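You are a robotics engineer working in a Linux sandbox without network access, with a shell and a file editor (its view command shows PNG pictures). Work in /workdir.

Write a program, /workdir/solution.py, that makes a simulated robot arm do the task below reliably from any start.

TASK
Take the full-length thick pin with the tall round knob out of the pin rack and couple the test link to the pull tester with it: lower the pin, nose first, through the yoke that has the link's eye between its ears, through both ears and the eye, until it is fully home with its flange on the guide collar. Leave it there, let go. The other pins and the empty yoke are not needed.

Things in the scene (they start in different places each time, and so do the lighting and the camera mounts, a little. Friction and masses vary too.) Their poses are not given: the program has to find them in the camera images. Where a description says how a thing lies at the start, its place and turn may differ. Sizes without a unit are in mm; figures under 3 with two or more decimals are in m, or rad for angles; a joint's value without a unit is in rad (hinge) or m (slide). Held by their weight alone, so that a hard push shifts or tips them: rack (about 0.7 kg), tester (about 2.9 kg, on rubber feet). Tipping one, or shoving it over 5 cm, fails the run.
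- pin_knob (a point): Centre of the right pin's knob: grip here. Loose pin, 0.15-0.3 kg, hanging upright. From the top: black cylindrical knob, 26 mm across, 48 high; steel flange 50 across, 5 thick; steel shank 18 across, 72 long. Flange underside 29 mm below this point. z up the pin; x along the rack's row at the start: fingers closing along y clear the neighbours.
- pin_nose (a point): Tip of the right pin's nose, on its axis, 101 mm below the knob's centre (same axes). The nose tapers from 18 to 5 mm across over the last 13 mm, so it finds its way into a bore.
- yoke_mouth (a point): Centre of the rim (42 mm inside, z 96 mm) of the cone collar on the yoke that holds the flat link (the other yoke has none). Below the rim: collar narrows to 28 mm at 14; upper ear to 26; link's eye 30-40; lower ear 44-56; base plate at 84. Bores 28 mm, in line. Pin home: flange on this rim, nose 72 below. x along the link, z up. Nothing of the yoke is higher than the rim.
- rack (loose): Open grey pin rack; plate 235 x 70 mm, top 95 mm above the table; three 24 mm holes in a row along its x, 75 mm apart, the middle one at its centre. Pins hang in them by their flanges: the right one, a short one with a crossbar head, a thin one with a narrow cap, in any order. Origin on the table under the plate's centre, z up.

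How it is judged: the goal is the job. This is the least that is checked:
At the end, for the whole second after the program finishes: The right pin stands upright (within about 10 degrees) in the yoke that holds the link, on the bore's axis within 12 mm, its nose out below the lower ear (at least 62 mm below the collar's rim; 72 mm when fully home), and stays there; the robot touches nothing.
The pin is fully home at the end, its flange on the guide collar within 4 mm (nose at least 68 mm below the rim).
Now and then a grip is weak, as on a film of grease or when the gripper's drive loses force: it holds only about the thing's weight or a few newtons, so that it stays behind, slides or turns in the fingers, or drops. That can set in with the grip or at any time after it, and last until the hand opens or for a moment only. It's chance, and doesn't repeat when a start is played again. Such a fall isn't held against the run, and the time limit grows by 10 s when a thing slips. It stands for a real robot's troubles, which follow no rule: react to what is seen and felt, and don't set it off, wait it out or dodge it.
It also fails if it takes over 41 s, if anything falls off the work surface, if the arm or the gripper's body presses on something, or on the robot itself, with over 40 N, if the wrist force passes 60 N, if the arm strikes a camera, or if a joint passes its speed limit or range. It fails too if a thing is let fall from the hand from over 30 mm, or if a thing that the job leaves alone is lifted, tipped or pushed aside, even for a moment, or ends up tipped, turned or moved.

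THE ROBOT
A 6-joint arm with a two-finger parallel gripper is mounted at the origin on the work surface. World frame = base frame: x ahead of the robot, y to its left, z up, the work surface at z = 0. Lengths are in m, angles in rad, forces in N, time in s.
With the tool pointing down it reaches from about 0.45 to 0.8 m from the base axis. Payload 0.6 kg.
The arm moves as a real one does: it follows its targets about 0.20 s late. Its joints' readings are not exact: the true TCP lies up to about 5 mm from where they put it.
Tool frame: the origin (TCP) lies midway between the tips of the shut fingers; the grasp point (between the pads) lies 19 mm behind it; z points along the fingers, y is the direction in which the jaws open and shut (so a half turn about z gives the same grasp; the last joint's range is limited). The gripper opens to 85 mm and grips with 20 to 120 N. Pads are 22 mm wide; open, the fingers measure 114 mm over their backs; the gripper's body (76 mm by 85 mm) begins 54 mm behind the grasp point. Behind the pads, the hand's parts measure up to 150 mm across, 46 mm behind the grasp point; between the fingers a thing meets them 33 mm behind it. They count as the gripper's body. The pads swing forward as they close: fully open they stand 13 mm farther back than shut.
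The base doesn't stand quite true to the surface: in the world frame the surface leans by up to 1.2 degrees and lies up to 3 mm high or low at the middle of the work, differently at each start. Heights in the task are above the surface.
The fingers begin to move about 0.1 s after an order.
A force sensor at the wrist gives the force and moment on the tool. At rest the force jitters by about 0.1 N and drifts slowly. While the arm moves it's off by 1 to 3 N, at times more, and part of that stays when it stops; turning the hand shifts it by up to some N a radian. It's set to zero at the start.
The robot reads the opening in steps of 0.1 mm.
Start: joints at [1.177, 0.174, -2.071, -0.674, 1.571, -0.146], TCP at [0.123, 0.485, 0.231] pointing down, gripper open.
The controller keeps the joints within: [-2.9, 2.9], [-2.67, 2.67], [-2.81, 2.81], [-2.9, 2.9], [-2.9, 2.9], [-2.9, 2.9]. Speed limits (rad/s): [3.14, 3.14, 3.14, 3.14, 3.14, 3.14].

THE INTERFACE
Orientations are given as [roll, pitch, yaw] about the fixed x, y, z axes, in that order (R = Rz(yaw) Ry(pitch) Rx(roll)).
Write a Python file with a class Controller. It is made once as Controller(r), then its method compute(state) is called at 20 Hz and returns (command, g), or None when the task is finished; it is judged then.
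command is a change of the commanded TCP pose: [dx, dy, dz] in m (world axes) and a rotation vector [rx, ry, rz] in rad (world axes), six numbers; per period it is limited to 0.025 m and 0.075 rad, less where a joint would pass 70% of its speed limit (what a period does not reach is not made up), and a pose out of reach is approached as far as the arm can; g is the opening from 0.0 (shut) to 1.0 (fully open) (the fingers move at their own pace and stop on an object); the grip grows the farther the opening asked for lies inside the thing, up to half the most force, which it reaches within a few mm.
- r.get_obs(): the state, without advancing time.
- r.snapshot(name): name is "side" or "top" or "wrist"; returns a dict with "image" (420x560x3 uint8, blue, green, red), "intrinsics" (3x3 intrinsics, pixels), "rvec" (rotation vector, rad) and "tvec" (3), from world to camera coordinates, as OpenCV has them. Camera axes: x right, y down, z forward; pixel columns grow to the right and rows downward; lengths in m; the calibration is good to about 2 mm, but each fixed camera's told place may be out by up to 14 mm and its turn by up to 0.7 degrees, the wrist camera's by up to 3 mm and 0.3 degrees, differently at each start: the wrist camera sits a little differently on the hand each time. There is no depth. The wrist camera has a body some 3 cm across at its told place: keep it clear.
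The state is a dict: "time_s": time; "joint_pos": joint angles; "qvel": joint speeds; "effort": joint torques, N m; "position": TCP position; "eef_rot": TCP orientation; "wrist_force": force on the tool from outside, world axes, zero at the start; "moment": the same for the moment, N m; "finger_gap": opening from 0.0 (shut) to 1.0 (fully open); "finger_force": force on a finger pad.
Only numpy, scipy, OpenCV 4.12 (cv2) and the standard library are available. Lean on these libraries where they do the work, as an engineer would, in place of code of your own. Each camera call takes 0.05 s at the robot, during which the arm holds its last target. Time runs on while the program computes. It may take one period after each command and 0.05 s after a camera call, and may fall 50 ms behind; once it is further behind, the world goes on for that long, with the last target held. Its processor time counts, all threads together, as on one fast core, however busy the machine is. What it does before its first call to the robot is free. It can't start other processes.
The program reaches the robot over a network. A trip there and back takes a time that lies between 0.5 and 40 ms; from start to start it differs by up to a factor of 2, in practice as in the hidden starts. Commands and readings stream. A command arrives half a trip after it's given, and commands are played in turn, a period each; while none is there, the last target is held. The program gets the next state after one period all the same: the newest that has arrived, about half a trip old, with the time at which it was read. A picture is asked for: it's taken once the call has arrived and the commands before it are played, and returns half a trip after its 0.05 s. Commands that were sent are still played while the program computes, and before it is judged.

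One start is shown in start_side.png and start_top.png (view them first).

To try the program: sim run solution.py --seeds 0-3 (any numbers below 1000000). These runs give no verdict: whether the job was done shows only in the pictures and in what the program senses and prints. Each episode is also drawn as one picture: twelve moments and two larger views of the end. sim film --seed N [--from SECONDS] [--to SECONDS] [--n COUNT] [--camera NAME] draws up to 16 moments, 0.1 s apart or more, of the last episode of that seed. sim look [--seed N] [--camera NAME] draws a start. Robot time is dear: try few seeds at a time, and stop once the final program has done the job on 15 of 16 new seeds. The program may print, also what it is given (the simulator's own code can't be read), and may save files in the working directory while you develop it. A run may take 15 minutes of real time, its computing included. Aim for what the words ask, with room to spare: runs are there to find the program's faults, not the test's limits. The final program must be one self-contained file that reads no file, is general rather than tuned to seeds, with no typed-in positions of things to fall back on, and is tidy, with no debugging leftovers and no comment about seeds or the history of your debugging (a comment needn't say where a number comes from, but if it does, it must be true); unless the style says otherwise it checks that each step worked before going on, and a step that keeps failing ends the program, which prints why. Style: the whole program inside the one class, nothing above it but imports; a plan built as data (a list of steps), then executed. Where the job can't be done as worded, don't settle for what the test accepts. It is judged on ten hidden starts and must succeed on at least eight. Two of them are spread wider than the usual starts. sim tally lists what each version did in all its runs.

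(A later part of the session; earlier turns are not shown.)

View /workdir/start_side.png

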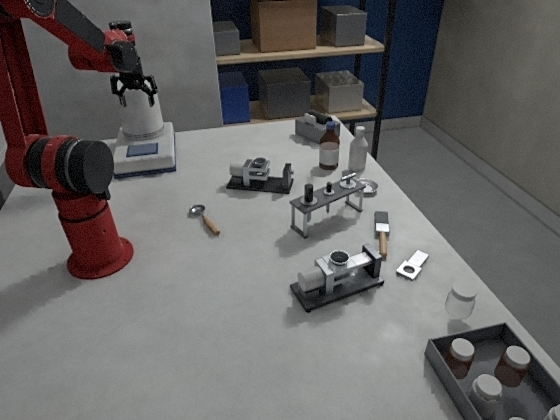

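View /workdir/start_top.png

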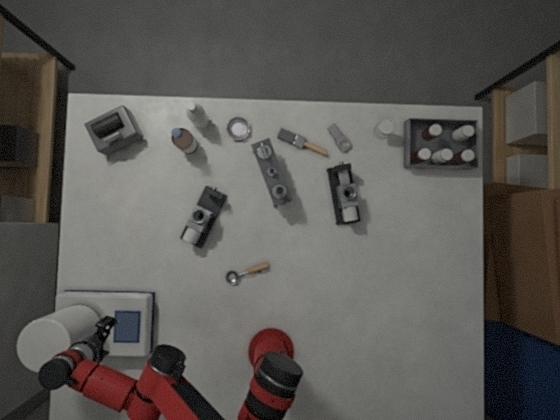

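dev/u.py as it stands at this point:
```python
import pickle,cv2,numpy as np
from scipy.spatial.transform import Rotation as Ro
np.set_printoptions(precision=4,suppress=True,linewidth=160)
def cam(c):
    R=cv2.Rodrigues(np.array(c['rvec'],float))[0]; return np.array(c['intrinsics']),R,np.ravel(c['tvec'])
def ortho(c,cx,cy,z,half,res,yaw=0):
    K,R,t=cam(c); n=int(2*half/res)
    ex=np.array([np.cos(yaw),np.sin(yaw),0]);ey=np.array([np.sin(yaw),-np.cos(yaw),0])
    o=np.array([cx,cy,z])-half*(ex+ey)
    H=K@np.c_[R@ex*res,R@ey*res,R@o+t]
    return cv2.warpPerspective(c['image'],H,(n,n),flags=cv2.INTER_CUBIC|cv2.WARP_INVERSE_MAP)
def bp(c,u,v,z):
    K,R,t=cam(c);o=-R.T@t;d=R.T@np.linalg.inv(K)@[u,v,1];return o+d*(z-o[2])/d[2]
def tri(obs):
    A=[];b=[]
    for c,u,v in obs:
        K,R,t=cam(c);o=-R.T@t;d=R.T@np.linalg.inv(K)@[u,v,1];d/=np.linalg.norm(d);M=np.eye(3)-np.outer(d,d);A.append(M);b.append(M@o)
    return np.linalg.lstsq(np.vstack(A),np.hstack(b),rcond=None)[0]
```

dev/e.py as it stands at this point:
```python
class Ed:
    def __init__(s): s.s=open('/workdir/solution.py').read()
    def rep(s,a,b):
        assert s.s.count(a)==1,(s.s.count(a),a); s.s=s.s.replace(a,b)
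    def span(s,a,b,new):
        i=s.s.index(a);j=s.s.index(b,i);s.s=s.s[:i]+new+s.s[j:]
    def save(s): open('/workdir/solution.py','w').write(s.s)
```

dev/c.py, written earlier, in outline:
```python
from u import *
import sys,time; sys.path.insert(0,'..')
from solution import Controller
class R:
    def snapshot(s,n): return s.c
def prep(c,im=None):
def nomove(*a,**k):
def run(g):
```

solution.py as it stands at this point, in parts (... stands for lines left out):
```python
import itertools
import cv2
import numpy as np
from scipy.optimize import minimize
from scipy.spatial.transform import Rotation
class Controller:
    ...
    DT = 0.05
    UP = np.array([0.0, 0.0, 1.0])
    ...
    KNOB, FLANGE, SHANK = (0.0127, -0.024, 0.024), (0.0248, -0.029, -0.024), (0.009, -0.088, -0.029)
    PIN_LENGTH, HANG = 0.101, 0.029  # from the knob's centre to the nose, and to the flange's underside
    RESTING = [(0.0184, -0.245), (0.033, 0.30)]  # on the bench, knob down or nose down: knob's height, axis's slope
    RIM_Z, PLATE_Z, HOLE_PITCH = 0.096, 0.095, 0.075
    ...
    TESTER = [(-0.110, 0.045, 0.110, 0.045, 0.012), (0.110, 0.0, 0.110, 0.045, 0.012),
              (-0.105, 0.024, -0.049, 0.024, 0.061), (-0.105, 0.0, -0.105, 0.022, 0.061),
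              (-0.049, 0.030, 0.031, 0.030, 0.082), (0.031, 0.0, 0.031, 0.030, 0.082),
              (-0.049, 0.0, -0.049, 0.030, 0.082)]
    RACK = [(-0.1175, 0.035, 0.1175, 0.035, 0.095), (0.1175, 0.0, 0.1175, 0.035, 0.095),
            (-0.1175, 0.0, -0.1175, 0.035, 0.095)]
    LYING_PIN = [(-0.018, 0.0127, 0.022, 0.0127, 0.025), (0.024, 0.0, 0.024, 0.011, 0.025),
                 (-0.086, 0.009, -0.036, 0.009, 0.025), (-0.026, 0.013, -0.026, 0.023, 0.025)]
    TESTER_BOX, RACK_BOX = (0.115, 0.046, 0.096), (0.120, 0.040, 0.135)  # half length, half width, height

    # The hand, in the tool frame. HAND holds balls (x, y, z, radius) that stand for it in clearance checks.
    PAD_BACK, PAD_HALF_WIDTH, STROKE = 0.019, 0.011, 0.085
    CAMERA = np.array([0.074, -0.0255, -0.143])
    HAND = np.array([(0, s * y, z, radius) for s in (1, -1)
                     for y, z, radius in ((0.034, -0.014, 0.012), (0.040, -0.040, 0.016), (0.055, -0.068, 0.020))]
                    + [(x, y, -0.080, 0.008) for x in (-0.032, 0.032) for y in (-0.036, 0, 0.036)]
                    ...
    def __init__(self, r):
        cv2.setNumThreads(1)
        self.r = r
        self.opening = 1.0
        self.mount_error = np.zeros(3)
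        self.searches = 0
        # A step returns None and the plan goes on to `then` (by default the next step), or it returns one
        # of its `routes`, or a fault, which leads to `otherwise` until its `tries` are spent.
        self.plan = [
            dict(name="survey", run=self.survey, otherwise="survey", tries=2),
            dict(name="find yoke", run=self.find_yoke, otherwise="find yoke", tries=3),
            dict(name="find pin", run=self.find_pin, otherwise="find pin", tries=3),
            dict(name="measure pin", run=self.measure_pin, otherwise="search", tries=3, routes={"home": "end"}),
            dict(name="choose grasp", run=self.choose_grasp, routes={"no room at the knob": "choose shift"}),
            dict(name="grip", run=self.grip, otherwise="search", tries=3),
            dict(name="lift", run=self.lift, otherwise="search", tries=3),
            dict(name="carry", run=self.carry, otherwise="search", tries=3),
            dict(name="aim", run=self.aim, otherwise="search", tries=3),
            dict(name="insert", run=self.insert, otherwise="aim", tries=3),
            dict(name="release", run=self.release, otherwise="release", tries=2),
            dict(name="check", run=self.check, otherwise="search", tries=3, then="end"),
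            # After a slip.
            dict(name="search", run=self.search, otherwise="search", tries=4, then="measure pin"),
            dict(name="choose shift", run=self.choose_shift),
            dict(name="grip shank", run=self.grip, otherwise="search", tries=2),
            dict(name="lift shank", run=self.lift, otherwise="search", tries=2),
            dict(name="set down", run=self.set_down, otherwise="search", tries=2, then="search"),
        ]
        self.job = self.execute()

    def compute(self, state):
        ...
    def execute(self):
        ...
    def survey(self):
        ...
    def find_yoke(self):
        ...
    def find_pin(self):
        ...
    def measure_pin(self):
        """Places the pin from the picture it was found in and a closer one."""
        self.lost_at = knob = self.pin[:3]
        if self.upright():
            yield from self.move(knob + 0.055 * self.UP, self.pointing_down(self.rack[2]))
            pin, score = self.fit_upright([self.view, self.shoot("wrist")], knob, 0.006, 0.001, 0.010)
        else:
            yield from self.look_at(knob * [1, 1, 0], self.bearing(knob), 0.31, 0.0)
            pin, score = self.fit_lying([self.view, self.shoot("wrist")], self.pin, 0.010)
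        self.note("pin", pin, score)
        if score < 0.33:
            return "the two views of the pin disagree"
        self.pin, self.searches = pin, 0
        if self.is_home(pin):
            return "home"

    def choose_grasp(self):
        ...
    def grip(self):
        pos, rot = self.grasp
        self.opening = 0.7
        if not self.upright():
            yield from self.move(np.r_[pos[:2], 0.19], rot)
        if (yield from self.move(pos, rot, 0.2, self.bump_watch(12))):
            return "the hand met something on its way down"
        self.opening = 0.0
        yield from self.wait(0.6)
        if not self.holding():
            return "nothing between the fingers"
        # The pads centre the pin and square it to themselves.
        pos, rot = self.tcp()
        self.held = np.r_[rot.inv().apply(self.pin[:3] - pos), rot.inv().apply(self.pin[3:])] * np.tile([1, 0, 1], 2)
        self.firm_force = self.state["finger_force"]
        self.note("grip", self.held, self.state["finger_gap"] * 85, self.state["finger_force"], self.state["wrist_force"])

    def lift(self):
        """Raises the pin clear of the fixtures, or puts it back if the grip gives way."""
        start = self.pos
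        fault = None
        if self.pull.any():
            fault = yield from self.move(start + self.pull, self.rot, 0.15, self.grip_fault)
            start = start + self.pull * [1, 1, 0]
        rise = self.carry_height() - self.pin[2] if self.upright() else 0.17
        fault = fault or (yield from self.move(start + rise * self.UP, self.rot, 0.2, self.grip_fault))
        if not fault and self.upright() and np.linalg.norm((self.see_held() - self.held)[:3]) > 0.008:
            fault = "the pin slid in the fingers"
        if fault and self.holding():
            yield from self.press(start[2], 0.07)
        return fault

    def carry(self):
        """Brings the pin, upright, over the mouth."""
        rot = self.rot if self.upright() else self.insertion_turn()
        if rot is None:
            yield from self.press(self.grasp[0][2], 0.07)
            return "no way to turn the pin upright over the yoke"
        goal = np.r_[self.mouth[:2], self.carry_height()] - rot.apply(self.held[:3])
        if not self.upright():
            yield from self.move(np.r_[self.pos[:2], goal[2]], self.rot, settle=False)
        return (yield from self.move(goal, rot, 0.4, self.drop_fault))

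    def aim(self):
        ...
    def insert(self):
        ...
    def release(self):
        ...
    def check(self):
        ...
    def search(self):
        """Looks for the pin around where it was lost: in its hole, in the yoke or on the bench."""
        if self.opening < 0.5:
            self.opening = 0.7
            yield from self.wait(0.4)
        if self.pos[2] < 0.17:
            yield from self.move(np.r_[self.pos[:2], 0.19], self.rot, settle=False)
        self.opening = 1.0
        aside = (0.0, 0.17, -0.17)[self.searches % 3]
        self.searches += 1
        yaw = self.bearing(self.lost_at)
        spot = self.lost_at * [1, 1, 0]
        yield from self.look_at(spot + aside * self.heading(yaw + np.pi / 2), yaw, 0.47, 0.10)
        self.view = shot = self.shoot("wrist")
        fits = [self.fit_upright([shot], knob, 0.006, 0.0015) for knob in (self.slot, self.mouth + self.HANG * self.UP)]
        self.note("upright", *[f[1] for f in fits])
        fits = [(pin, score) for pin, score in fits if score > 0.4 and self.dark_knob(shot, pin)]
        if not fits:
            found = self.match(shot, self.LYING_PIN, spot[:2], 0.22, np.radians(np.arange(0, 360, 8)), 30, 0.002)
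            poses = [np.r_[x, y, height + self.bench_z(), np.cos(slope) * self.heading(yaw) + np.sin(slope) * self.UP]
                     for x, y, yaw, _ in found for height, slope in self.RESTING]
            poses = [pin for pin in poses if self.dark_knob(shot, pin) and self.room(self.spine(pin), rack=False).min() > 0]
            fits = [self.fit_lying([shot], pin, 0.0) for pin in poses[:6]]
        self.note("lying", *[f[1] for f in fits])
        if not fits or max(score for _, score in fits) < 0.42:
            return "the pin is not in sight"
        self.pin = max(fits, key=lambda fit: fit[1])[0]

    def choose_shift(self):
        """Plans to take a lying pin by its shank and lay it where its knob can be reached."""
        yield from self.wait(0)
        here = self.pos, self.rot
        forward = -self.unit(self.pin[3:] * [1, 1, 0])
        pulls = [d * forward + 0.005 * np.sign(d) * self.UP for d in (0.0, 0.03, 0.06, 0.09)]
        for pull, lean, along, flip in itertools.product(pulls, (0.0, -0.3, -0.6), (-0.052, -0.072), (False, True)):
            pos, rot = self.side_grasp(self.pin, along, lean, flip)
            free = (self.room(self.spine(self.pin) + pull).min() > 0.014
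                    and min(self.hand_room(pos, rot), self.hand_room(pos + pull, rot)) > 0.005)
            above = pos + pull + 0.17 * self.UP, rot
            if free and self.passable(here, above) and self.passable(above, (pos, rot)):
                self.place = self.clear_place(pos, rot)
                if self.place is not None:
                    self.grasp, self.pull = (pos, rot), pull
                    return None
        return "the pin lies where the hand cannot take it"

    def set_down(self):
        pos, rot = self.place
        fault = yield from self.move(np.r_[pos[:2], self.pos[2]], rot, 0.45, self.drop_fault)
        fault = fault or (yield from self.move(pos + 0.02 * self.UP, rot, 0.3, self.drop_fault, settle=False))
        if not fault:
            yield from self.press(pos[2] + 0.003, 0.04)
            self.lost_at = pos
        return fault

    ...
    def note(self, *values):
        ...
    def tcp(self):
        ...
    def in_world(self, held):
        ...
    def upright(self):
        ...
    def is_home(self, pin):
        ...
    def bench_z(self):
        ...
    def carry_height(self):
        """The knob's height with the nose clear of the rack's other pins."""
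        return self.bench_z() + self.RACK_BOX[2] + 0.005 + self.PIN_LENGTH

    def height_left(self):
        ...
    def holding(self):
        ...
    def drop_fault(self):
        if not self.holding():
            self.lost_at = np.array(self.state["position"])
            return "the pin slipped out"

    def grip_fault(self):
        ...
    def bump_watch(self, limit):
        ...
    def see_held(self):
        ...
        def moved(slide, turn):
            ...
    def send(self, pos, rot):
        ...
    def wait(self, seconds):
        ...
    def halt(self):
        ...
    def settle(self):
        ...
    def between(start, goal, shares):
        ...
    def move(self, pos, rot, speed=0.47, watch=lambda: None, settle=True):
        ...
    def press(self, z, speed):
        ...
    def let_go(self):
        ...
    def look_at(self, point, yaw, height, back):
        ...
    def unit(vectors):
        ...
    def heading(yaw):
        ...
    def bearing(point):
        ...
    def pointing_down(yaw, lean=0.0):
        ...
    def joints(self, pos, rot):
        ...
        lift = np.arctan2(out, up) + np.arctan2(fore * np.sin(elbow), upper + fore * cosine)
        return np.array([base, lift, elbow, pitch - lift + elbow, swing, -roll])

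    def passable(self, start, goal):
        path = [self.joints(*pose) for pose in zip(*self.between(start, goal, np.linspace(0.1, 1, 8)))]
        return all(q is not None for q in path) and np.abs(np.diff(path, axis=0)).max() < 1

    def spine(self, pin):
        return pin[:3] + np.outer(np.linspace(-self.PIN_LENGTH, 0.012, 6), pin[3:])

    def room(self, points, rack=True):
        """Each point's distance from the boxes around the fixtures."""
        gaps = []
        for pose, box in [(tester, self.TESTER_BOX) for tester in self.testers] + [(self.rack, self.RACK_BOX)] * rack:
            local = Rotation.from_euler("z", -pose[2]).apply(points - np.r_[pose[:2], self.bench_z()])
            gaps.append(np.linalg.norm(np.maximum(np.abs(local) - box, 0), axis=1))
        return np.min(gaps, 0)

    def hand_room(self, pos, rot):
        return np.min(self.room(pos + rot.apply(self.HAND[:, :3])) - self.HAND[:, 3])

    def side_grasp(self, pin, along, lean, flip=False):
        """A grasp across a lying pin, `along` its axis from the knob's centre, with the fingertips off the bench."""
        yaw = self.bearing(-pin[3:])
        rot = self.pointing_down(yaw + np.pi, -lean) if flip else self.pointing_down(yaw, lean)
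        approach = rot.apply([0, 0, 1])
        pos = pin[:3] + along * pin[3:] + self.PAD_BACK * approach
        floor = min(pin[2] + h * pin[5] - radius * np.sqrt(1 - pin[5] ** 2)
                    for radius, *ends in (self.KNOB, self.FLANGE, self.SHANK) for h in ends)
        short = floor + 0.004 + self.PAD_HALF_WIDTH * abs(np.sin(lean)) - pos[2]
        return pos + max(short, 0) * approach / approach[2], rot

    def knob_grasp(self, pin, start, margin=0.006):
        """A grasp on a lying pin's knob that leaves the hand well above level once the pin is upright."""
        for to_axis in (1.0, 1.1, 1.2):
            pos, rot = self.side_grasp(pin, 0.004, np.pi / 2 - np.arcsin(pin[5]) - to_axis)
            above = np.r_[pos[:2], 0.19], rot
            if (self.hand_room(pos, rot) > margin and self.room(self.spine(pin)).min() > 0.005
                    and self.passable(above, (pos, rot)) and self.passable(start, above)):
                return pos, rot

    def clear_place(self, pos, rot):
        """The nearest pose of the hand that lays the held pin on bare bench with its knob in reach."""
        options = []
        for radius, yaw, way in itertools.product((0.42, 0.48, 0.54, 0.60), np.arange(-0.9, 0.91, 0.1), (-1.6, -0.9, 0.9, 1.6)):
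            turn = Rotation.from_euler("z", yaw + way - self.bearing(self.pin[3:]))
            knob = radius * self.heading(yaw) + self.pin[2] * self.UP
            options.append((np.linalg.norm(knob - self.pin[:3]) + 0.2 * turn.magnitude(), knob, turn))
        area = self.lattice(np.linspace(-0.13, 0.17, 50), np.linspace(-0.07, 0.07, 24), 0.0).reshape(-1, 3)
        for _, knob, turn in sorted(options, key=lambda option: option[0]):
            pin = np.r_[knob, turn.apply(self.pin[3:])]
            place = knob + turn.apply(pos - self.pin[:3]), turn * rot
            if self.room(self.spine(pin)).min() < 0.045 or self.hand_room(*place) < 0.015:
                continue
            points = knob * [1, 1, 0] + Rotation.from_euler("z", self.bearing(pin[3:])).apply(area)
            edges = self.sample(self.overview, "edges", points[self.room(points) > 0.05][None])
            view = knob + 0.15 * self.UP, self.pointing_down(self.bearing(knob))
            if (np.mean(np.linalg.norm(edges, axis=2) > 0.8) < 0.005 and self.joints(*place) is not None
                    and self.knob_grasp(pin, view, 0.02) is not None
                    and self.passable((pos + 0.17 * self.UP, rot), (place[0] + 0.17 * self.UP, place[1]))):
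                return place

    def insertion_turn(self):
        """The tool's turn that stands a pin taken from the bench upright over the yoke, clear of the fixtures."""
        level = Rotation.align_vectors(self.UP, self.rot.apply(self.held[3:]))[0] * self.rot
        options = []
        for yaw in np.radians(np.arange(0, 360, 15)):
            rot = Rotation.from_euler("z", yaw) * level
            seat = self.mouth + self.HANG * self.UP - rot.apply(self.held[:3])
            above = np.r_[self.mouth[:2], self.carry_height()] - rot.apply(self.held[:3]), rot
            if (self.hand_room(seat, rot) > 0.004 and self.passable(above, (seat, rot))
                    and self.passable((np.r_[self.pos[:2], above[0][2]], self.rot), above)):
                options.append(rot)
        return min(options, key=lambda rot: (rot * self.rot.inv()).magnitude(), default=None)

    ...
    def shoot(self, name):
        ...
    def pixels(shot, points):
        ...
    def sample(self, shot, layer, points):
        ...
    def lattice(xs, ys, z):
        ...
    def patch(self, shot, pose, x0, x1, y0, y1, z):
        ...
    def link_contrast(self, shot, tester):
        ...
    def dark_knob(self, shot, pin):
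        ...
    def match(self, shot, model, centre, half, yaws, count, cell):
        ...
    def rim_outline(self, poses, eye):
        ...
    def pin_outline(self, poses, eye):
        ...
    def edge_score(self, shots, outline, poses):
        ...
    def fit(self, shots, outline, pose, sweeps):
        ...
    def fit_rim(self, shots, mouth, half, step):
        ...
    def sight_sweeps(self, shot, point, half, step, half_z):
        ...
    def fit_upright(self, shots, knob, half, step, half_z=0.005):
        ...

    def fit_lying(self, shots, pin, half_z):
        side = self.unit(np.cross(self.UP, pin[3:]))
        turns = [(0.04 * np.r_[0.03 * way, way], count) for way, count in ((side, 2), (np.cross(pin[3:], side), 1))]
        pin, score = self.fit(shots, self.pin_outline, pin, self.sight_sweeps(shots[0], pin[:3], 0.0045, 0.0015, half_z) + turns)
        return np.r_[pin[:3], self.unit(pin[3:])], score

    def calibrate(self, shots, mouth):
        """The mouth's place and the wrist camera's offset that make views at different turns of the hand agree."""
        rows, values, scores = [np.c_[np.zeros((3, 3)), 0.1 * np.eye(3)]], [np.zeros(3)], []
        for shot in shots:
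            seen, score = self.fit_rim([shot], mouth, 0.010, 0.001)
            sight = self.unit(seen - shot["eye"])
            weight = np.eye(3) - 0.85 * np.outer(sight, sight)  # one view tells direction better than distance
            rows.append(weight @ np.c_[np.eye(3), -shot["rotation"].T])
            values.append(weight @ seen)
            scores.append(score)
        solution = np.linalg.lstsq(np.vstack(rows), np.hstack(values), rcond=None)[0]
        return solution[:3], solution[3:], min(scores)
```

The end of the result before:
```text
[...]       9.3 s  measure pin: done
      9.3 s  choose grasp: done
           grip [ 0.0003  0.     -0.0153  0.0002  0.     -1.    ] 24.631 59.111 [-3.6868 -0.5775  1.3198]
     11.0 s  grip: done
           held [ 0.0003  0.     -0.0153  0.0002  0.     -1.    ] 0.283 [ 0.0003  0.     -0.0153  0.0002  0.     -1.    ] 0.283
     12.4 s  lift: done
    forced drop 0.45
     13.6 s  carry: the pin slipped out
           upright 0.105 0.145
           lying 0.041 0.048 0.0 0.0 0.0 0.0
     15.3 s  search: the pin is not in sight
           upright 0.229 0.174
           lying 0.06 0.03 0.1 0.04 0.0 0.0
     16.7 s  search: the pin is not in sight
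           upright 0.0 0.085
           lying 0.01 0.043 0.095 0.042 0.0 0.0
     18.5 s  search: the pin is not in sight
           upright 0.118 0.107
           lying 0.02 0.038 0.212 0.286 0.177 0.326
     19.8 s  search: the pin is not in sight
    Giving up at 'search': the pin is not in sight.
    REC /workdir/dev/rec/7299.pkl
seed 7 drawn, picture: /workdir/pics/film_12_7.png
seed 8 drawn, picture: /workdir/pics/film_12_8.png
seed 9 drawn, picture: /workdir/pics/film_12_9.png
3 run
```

```bash
cd /workdir/dev; python3 -c "
from u import *
rows=[]
for f in '2990 1181 7299'.split():
    S,L,D=pickle.load(open(f'rec/{f}.pkl','rb'))
    I=[cv2.convertScaleAbs(s['image'],alpha=1.3) for s in S[7:11]]
    while len(I)<4: I.append(I[0]*0)
    rows.append(np.hstack(I))
cv2.imwrite('m.png',np.vstack(rows))
"
```

View /workdir/dev/m.png

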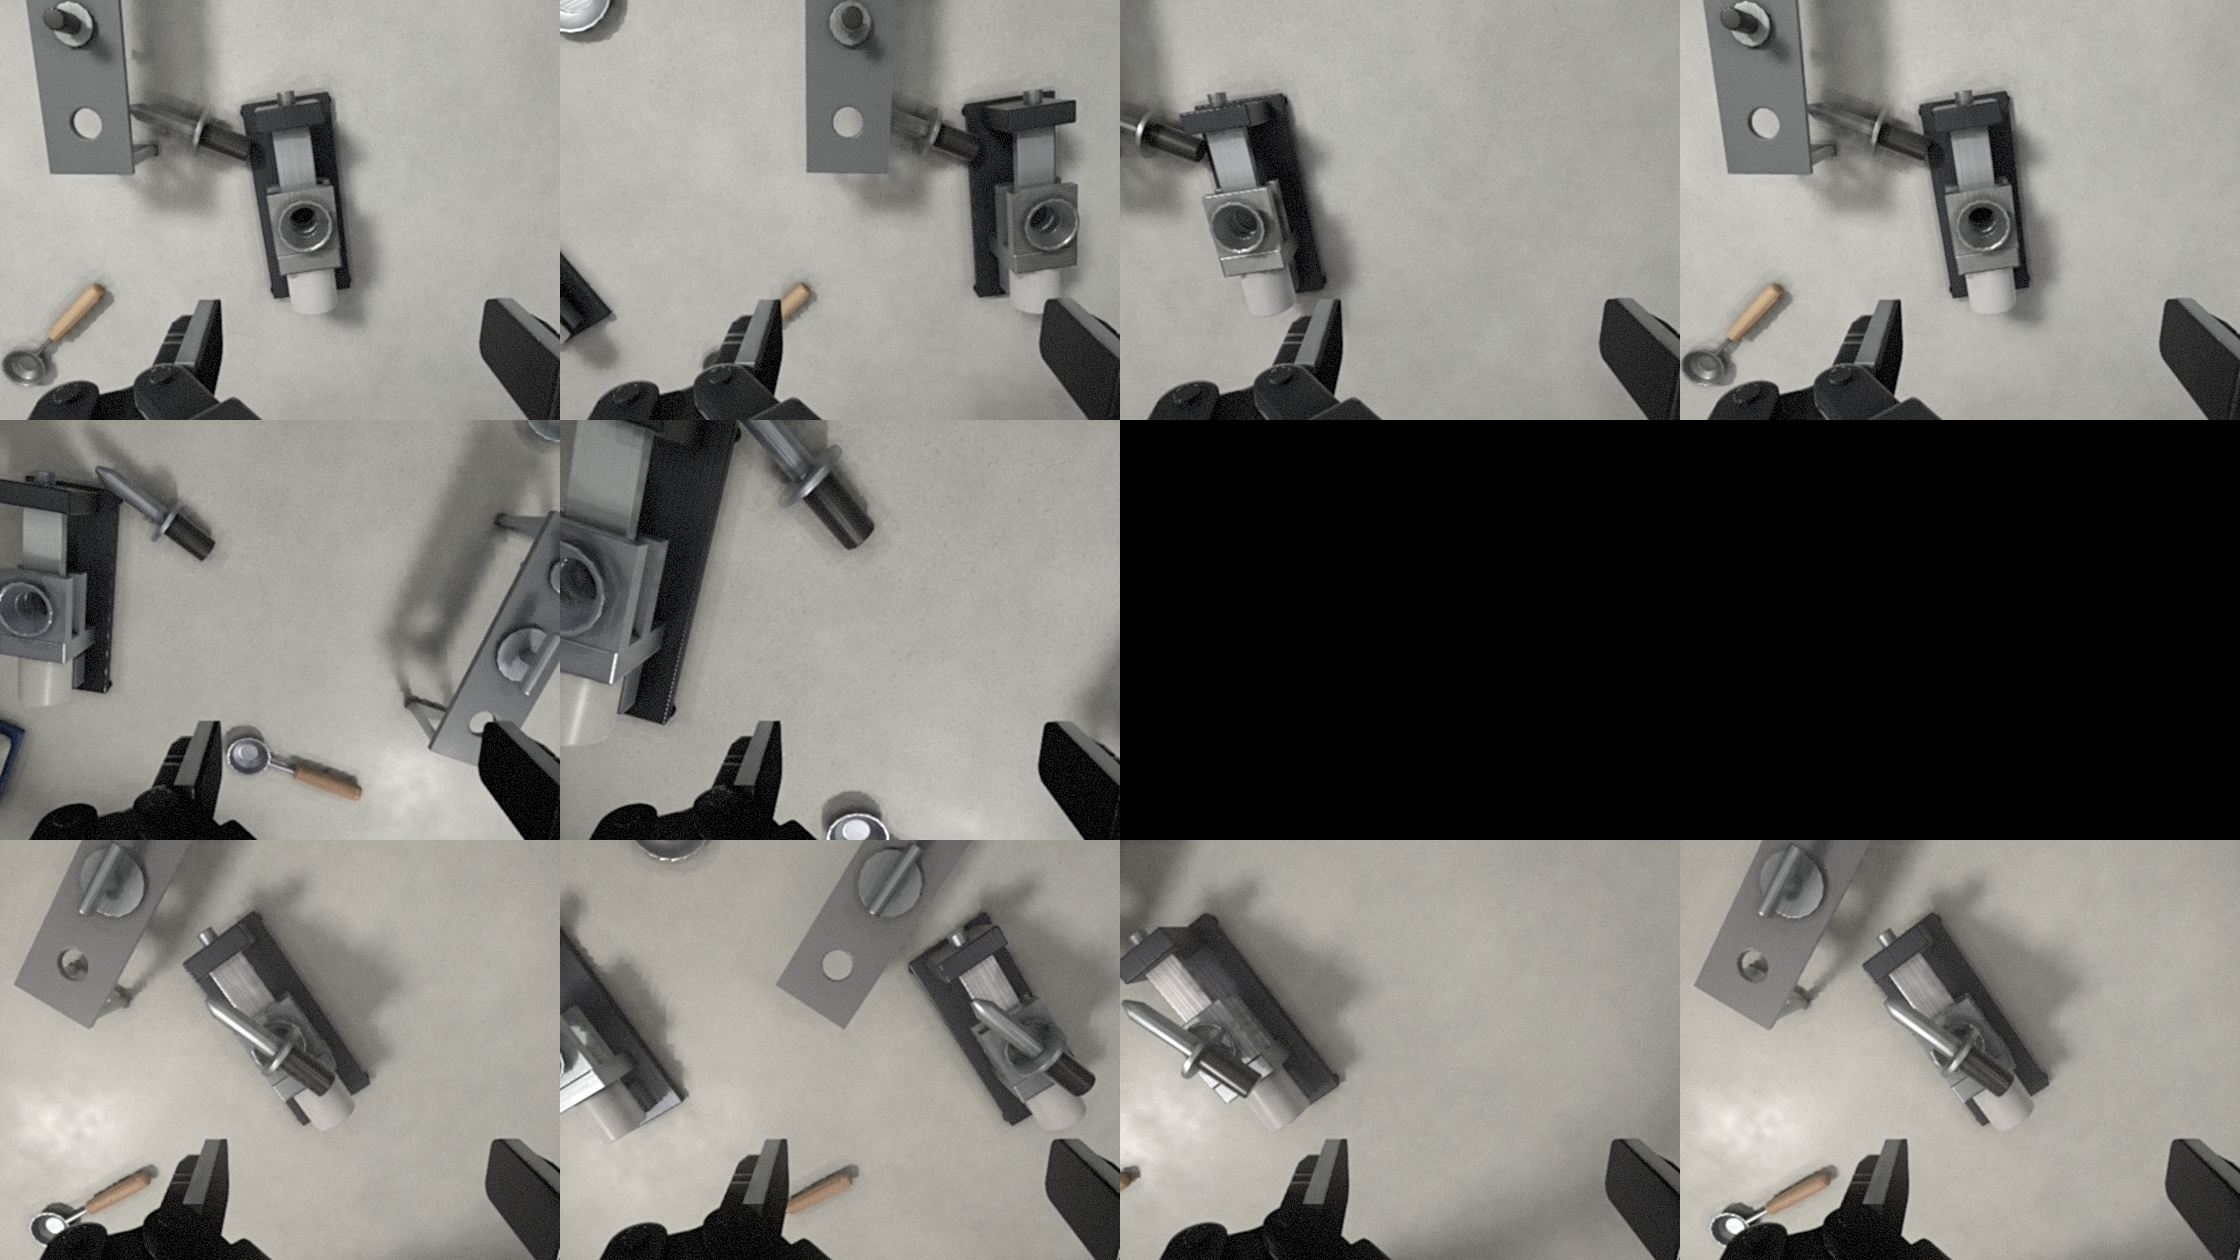

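```bash
cd /workdir/dev; cat > edit7.py <<'E'
from e import Ed
e=Ed()
e.rep('''    TESTER_BOX, RACK_BOX = (0.115, 0.046, 0.096), (0.120, 0.040, 0.135)  # half length, half width, height
''','''    # Boxes around the fixtures: half length, half width, top.
    TESTER_BOXES = [(0.112, 0.046, 0.014), (0.108, 0.031, 0.087), (0.025, 0.025, 0.096)]
    RACK_BOXES = [(0.118, 0.036, 0.096), (0.105, 0.027, 0.135)]
''')
e.rep("self.RACK_BOX[2] + 0.005","self.RACK_BOXES[-1][2] + 0.005")
e.span("    def spine(","    def side_grasp",'''    def spine(self, pin):
        return pin[:3] + np.outer(np.linspace(-self.PIN_LENGTH, 0.012, 6), pin[3:])

    def distance(self, points, pose, boxes):
        local = Rotation.from_euler("z", -pose[2]).apply(points - np.r_[pose[:2], self.bench_z()])
        return np.linalg.norm(np.maximum(np.abs(local)[:, None] - boxes, 0), axis=2).min(1)

    def room(self, points):
        """Each point's distance from the fixtures."""
        return np.min([self.distance(points, self.rack, self.RACK_BOXES)]
                      + [self.distance(points, tester, self.TESTER_BOXES) for tester in self.testers], 0)

    def hand_room(self, pos, rot):
        return np.min(self.room(pos + rot.apply(self.HAND[:, :3])) - self.HAND[:, 3])

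    def under_rack(self, pin):
        """Whether a lying pin would catch on the rack's plate if it were lifted."""
        radii = [0.004, self.SHANK[0], self.SHANK[0], self.FLANGE[0], self.KNOB[0], self.KNOB[0]]
        return pin[2] < self.PLATE_Z and np.any(self.distance(self.spine(pin), self.rack, self.RACK_BOXES) < radii)

    def above(self, pos, rot):
        return np.r_[pos[:2], max(0.19, pos[2] + 0.07)], rot

    def can_reach(self, start, pos, rot, margin):
        return (self.hand_room(pos, rot) > margin and self.passable(self.above(pos, rot), (pos, rot))
                and self.passable(start, self.above(pos, rot)))

''')
e.span('''            above = np.r_[pos[:2], 0.19], rot''','    def clear_place','''            if not self.under_rack(pin) and self.can_reach(start, pos, rot, margin):
                return pos, rot

''')
e.rep("margin=0.006","margin=0.004")
e.rep('''            if self.room(self.spine(pin)).min() < 0.045 or self.hand_room(*place) < 0.015:''','''            if self.room(self.spine(pin)).min() < 0.04:''')
e.rep('''            if (np.mean(np.linalg.norm(edges, axis=2) > 0.8) < 0.005 and self.joints(*place) is not None
                    and self.knob_grasp(pin, view, 0.02) is not None
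                    and self.passable((pos + 0.17 * self.UP, rot), (place[0] + 0.17 * self.UP, place[1]))):''','''            if (np.mean(np.linalg.norm(edges, axis=2) > 0.8) < 0.005 and self.knob_grasp(pin, view, 0.02)
                    and self.can_reach(self.above(pos, rot), *place, 0.015)):''')
e.rep('''            knob = radius * self.heading(yaw) + self.pin[2] * self.UP
''','''            knob = radius * self.heading(yaw) + (self.pin[2] - drop) * self.UP
''')
e.rep('''        options = []
        for radius, yaw, way''','''        options = []
        drop = self.lowest(self.pin) - self.bench_z()
        for radius, yaw, way''')
e.rep('''        floor = min(pin[2] + h * pin[5] - radius * np.sqrt(1 - pin[5] ** 2)
                    for radius, *ends in (self.KNOB, self.FLANGE, self.SHANK) for h in ends)
        short = floor +''','''        short = self.lowest(pin) +''')
e.rep('''    def distance(self''','''    def lowest(self, pin):
        return min(pin[2] + h * pin[5] - radius * np.sqrt(1 - pin[5] ** 2)
                   for radius, *ends in (self.KNOB, self.FLANGE, self.SHANK) for h in ends)

    def distance(self''')
e.span('''        here = self.pos, self.rot
''','    def set_down','''        way = self.unit(self.pin[3:] * [1, 1, 0])
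        across = self.heading(self.rack[2] + np.pi / 2)
        pulls = [np.zeros(3)] + [d * w + 0.005 * self.UP for d in (0.025, 0.05, 0.08) for w in (way, -way, across, -across)]
        pulls = [pull for pull in pulls if not self.under_rack(self.pin + np.r_[0.8 * pull, 0, 0, 0])][:3]
        for pull, lean, along, flip in itertools.product(pulls, (0.0, -0.3, 0.3, -0.6), (-0.050, 0.004, -0.074), (False, True)):
            pos, rot = self.side_grasp(self.pin, along, lean, flip)
            if self.hand_room(pos + pull, rot) > 0.004 and self.can_reach((self.pos, self.rot), pos, rot, 0.004):
                self.place = self.clear_place(pos, rot)
                if self.place:
                    self.grasp, self.pull = (pos, rot), pull
                    self.note("shift", pull, lean, along, flip, self.place[0])
                    return None
        return "the pin lies where the hand cannot take it"

''')
e.rep("take a lying pin by its shank and lay it","take a lying pin wherever there is room and lay it")
e.rep('"grip shank"','"grip to shift"');e.rep('"lift shank"','"lift to shift"')
e.span('''        if not fits:
            found = self.match(shot, self.LYING''','''        self.note("lying"''','''        for level in (0.0, self.TESTER_BOXES[1][2]):
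            if max((score for _, score in fits), default=0) < 0.38:
                fits = self.lying_pins(shot, spot, level)
''')
e.rep('''        if not fits or max(score for _, score in fits) < 0.42:''','''        if max((score for _, score in fits), default=0) < 0.38:''')
e.rep('''    def calibrate(''','''    def lying_pins(self, shot, spot, level):
        """Fits of pins lying around `spot`, on the bench (level 0) or on top of the fixtures."""
        model = np.array(self.LYING_PIN) + [0, 0, 0, 0, level]
        found = self.match(shot, model, spot[:2], 0.22, np.radians(np.arange(0, 360, 8)), 30, 0.002)
        pins = [np.r_[x, y, self.bench_z() + level + height, np.cos(slope) * self.heading(yaw) + np.sin(slope) * self.UP]
                for x, y, yaw, _ in found for height, slope in self.RESTING]

        def possible(pin):
            if level:
                return self.room(self.spine(pin))[3] < 0.04
            return all(self.distance(self.spine(pin)[1:-1] * [1, 1, 0], tester, self.TESTER_BOXES).min() > 0
                       for tester in self.testers)

        pins = [pin for pin in pins if possible(pin) and self.dark_knob(shot, pin)]
        return [self.fit_lying([shot], pin, 0.0) for pin in pins[:6]]

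    def calibrate(''')
e.rep("self.lost_at = np.array(self.state[\"position\"])","self.lost_at = self.pos")
e.rep("yield from self.look_at(knob * [1, 1, 0], self.bearing(knob), 0.31, 0.0)","yield from self.look_at(self.spine(self.pin)[3], self.bearing(knob), 0.30, 0.05)")
e.rep("yield from self.move(np.r_[pos[:2], 0.19], rot)","yield from self.move(*self.above(pos, rot))")
e.rep("yield from self.move(np.r_[self.pos[:2], 0.19], self.rot, settle=False)","yield from self.move(*self.above(self.pos, self.rot), settle=False)")
e.rep("rise = self.carry_height() - self.pin[2] if self.upright() else 0.17","rise = self.carry_height() - self.pin[2]")
e.rep('''        if not self.upright():
            yield from self.move(np.r_[self.pos[:2], goal[2]], self.rot, settle=False)
''','')
e.rep("self.passable((np.r_[self.pos[:2], above[0][2]], self.rot), above)","self.passable((self.pos, self.rot), above)")
e.rep('''        self.firm_force = self.state["finger_force"]
''','')
e.save()
E
python3 edit7.py; cat > d.py <<'E'
from c import *
I=[]
for f,a,b in (('2990',7,-1),('1181',7,8),('7299',7,8),('7456',-3,None),('0648',-3,None),('7581',-3,None),('9045',-3,None)):
    S,L,D=pickle.load(open(f'rec/{f}.pkl','rb')); C.__dict__.update(D); print(f)
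    C.overview=prep(S[0]);prep(S[4]);run(C.find_pin())
    prep(S[a]);C.pos,C.rot=C.tcp();C.lost_at=C.pos;t=time.time();r=run(C.search());print(r,C.pin,time.time()-t)
    if r: continue
    if b: prep(S[b]);print(run(C.measure_pin()))
    I.append(draw(S[a],C.pin,195,2))
    t=time.time();print('grasp',run(C.choose_grasp()),'shift',run(C.choose_shift()),time.time()-t)
cv2.imwrite('m.png',np.hstack(I))
E
python3 d.py
```

View /workdir/dev/m.png

```text
2990
     rack [ 0.6026 -0.0907 -0.4363  0.6233] 0.653 0.363 0.209
     upright 0.097 0.378
     lying 0.04 0.125 0.0 0.0 0.403 0.336
None [ 0.4691 -0.145   0.0138 -0.6937 -0.6767 -0.2467] 0.7817103862762451
     pin [ 0.4709 -0.1476  0.0165 -0.671  -0.7123 -0.2062] 0.408
None
grasp no room at the knob shift the pin lies where the hand cannot take it 0.022695541381835938
1181
     rack [0.5493 0.028  0.1222 0.7511] 0.692 0.276 0.37
     upright 0.218 0.193
     lying 0.62 0.476 0.322 0.11 0.155 0.358
None [ 0.5002  0.3481  0.0183 -0.228  -0.9425 -0.2442] 0.878568172454834
     pin [ 0.5008  0.3479  0.0193 -0.2266 -0.942  -0.2476] 0.556
None
Traceback (most recent call last):
  File "/workdir/dev/d.py", line 10, in <module>
    t=time.time();print('grasp',run(C.choose_grasp()),'shift',run(C.choose_shift()),time.time()-t)
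                                                              ~~~^^^^^^^^^^^^^^^^^^
  File "/workdir/dev/c.py", line 15, in run
    while 1: next(g)
             ~~~~^^^
  File "/workdir/dev/../solution.py", line 310, in choose_shift
    self.note("shift", pull, lean, along, flip, self.place[0])
    ~~~~~~~~~^^^^^^^^^^^^^^^^^^^^^^^^^^^^^^^^^^^^^^^^^^^^^^^^^
  File "/workdir/dev/c.py", line 7, in <lambda>
    C.note=lambda *v:print('    ',*[(np.round(x,3) if np.isscalar(x) and not isinstance(x,str) else x) for x in v])
                                     ~~~~~~~~^^^^^
numpy._core._exceptions._UFuncOutputCastingError: Cannot cast ufunc 'multiply' output from dtype('float64') to dtype('bool') with casting rule 'same_kind'
```

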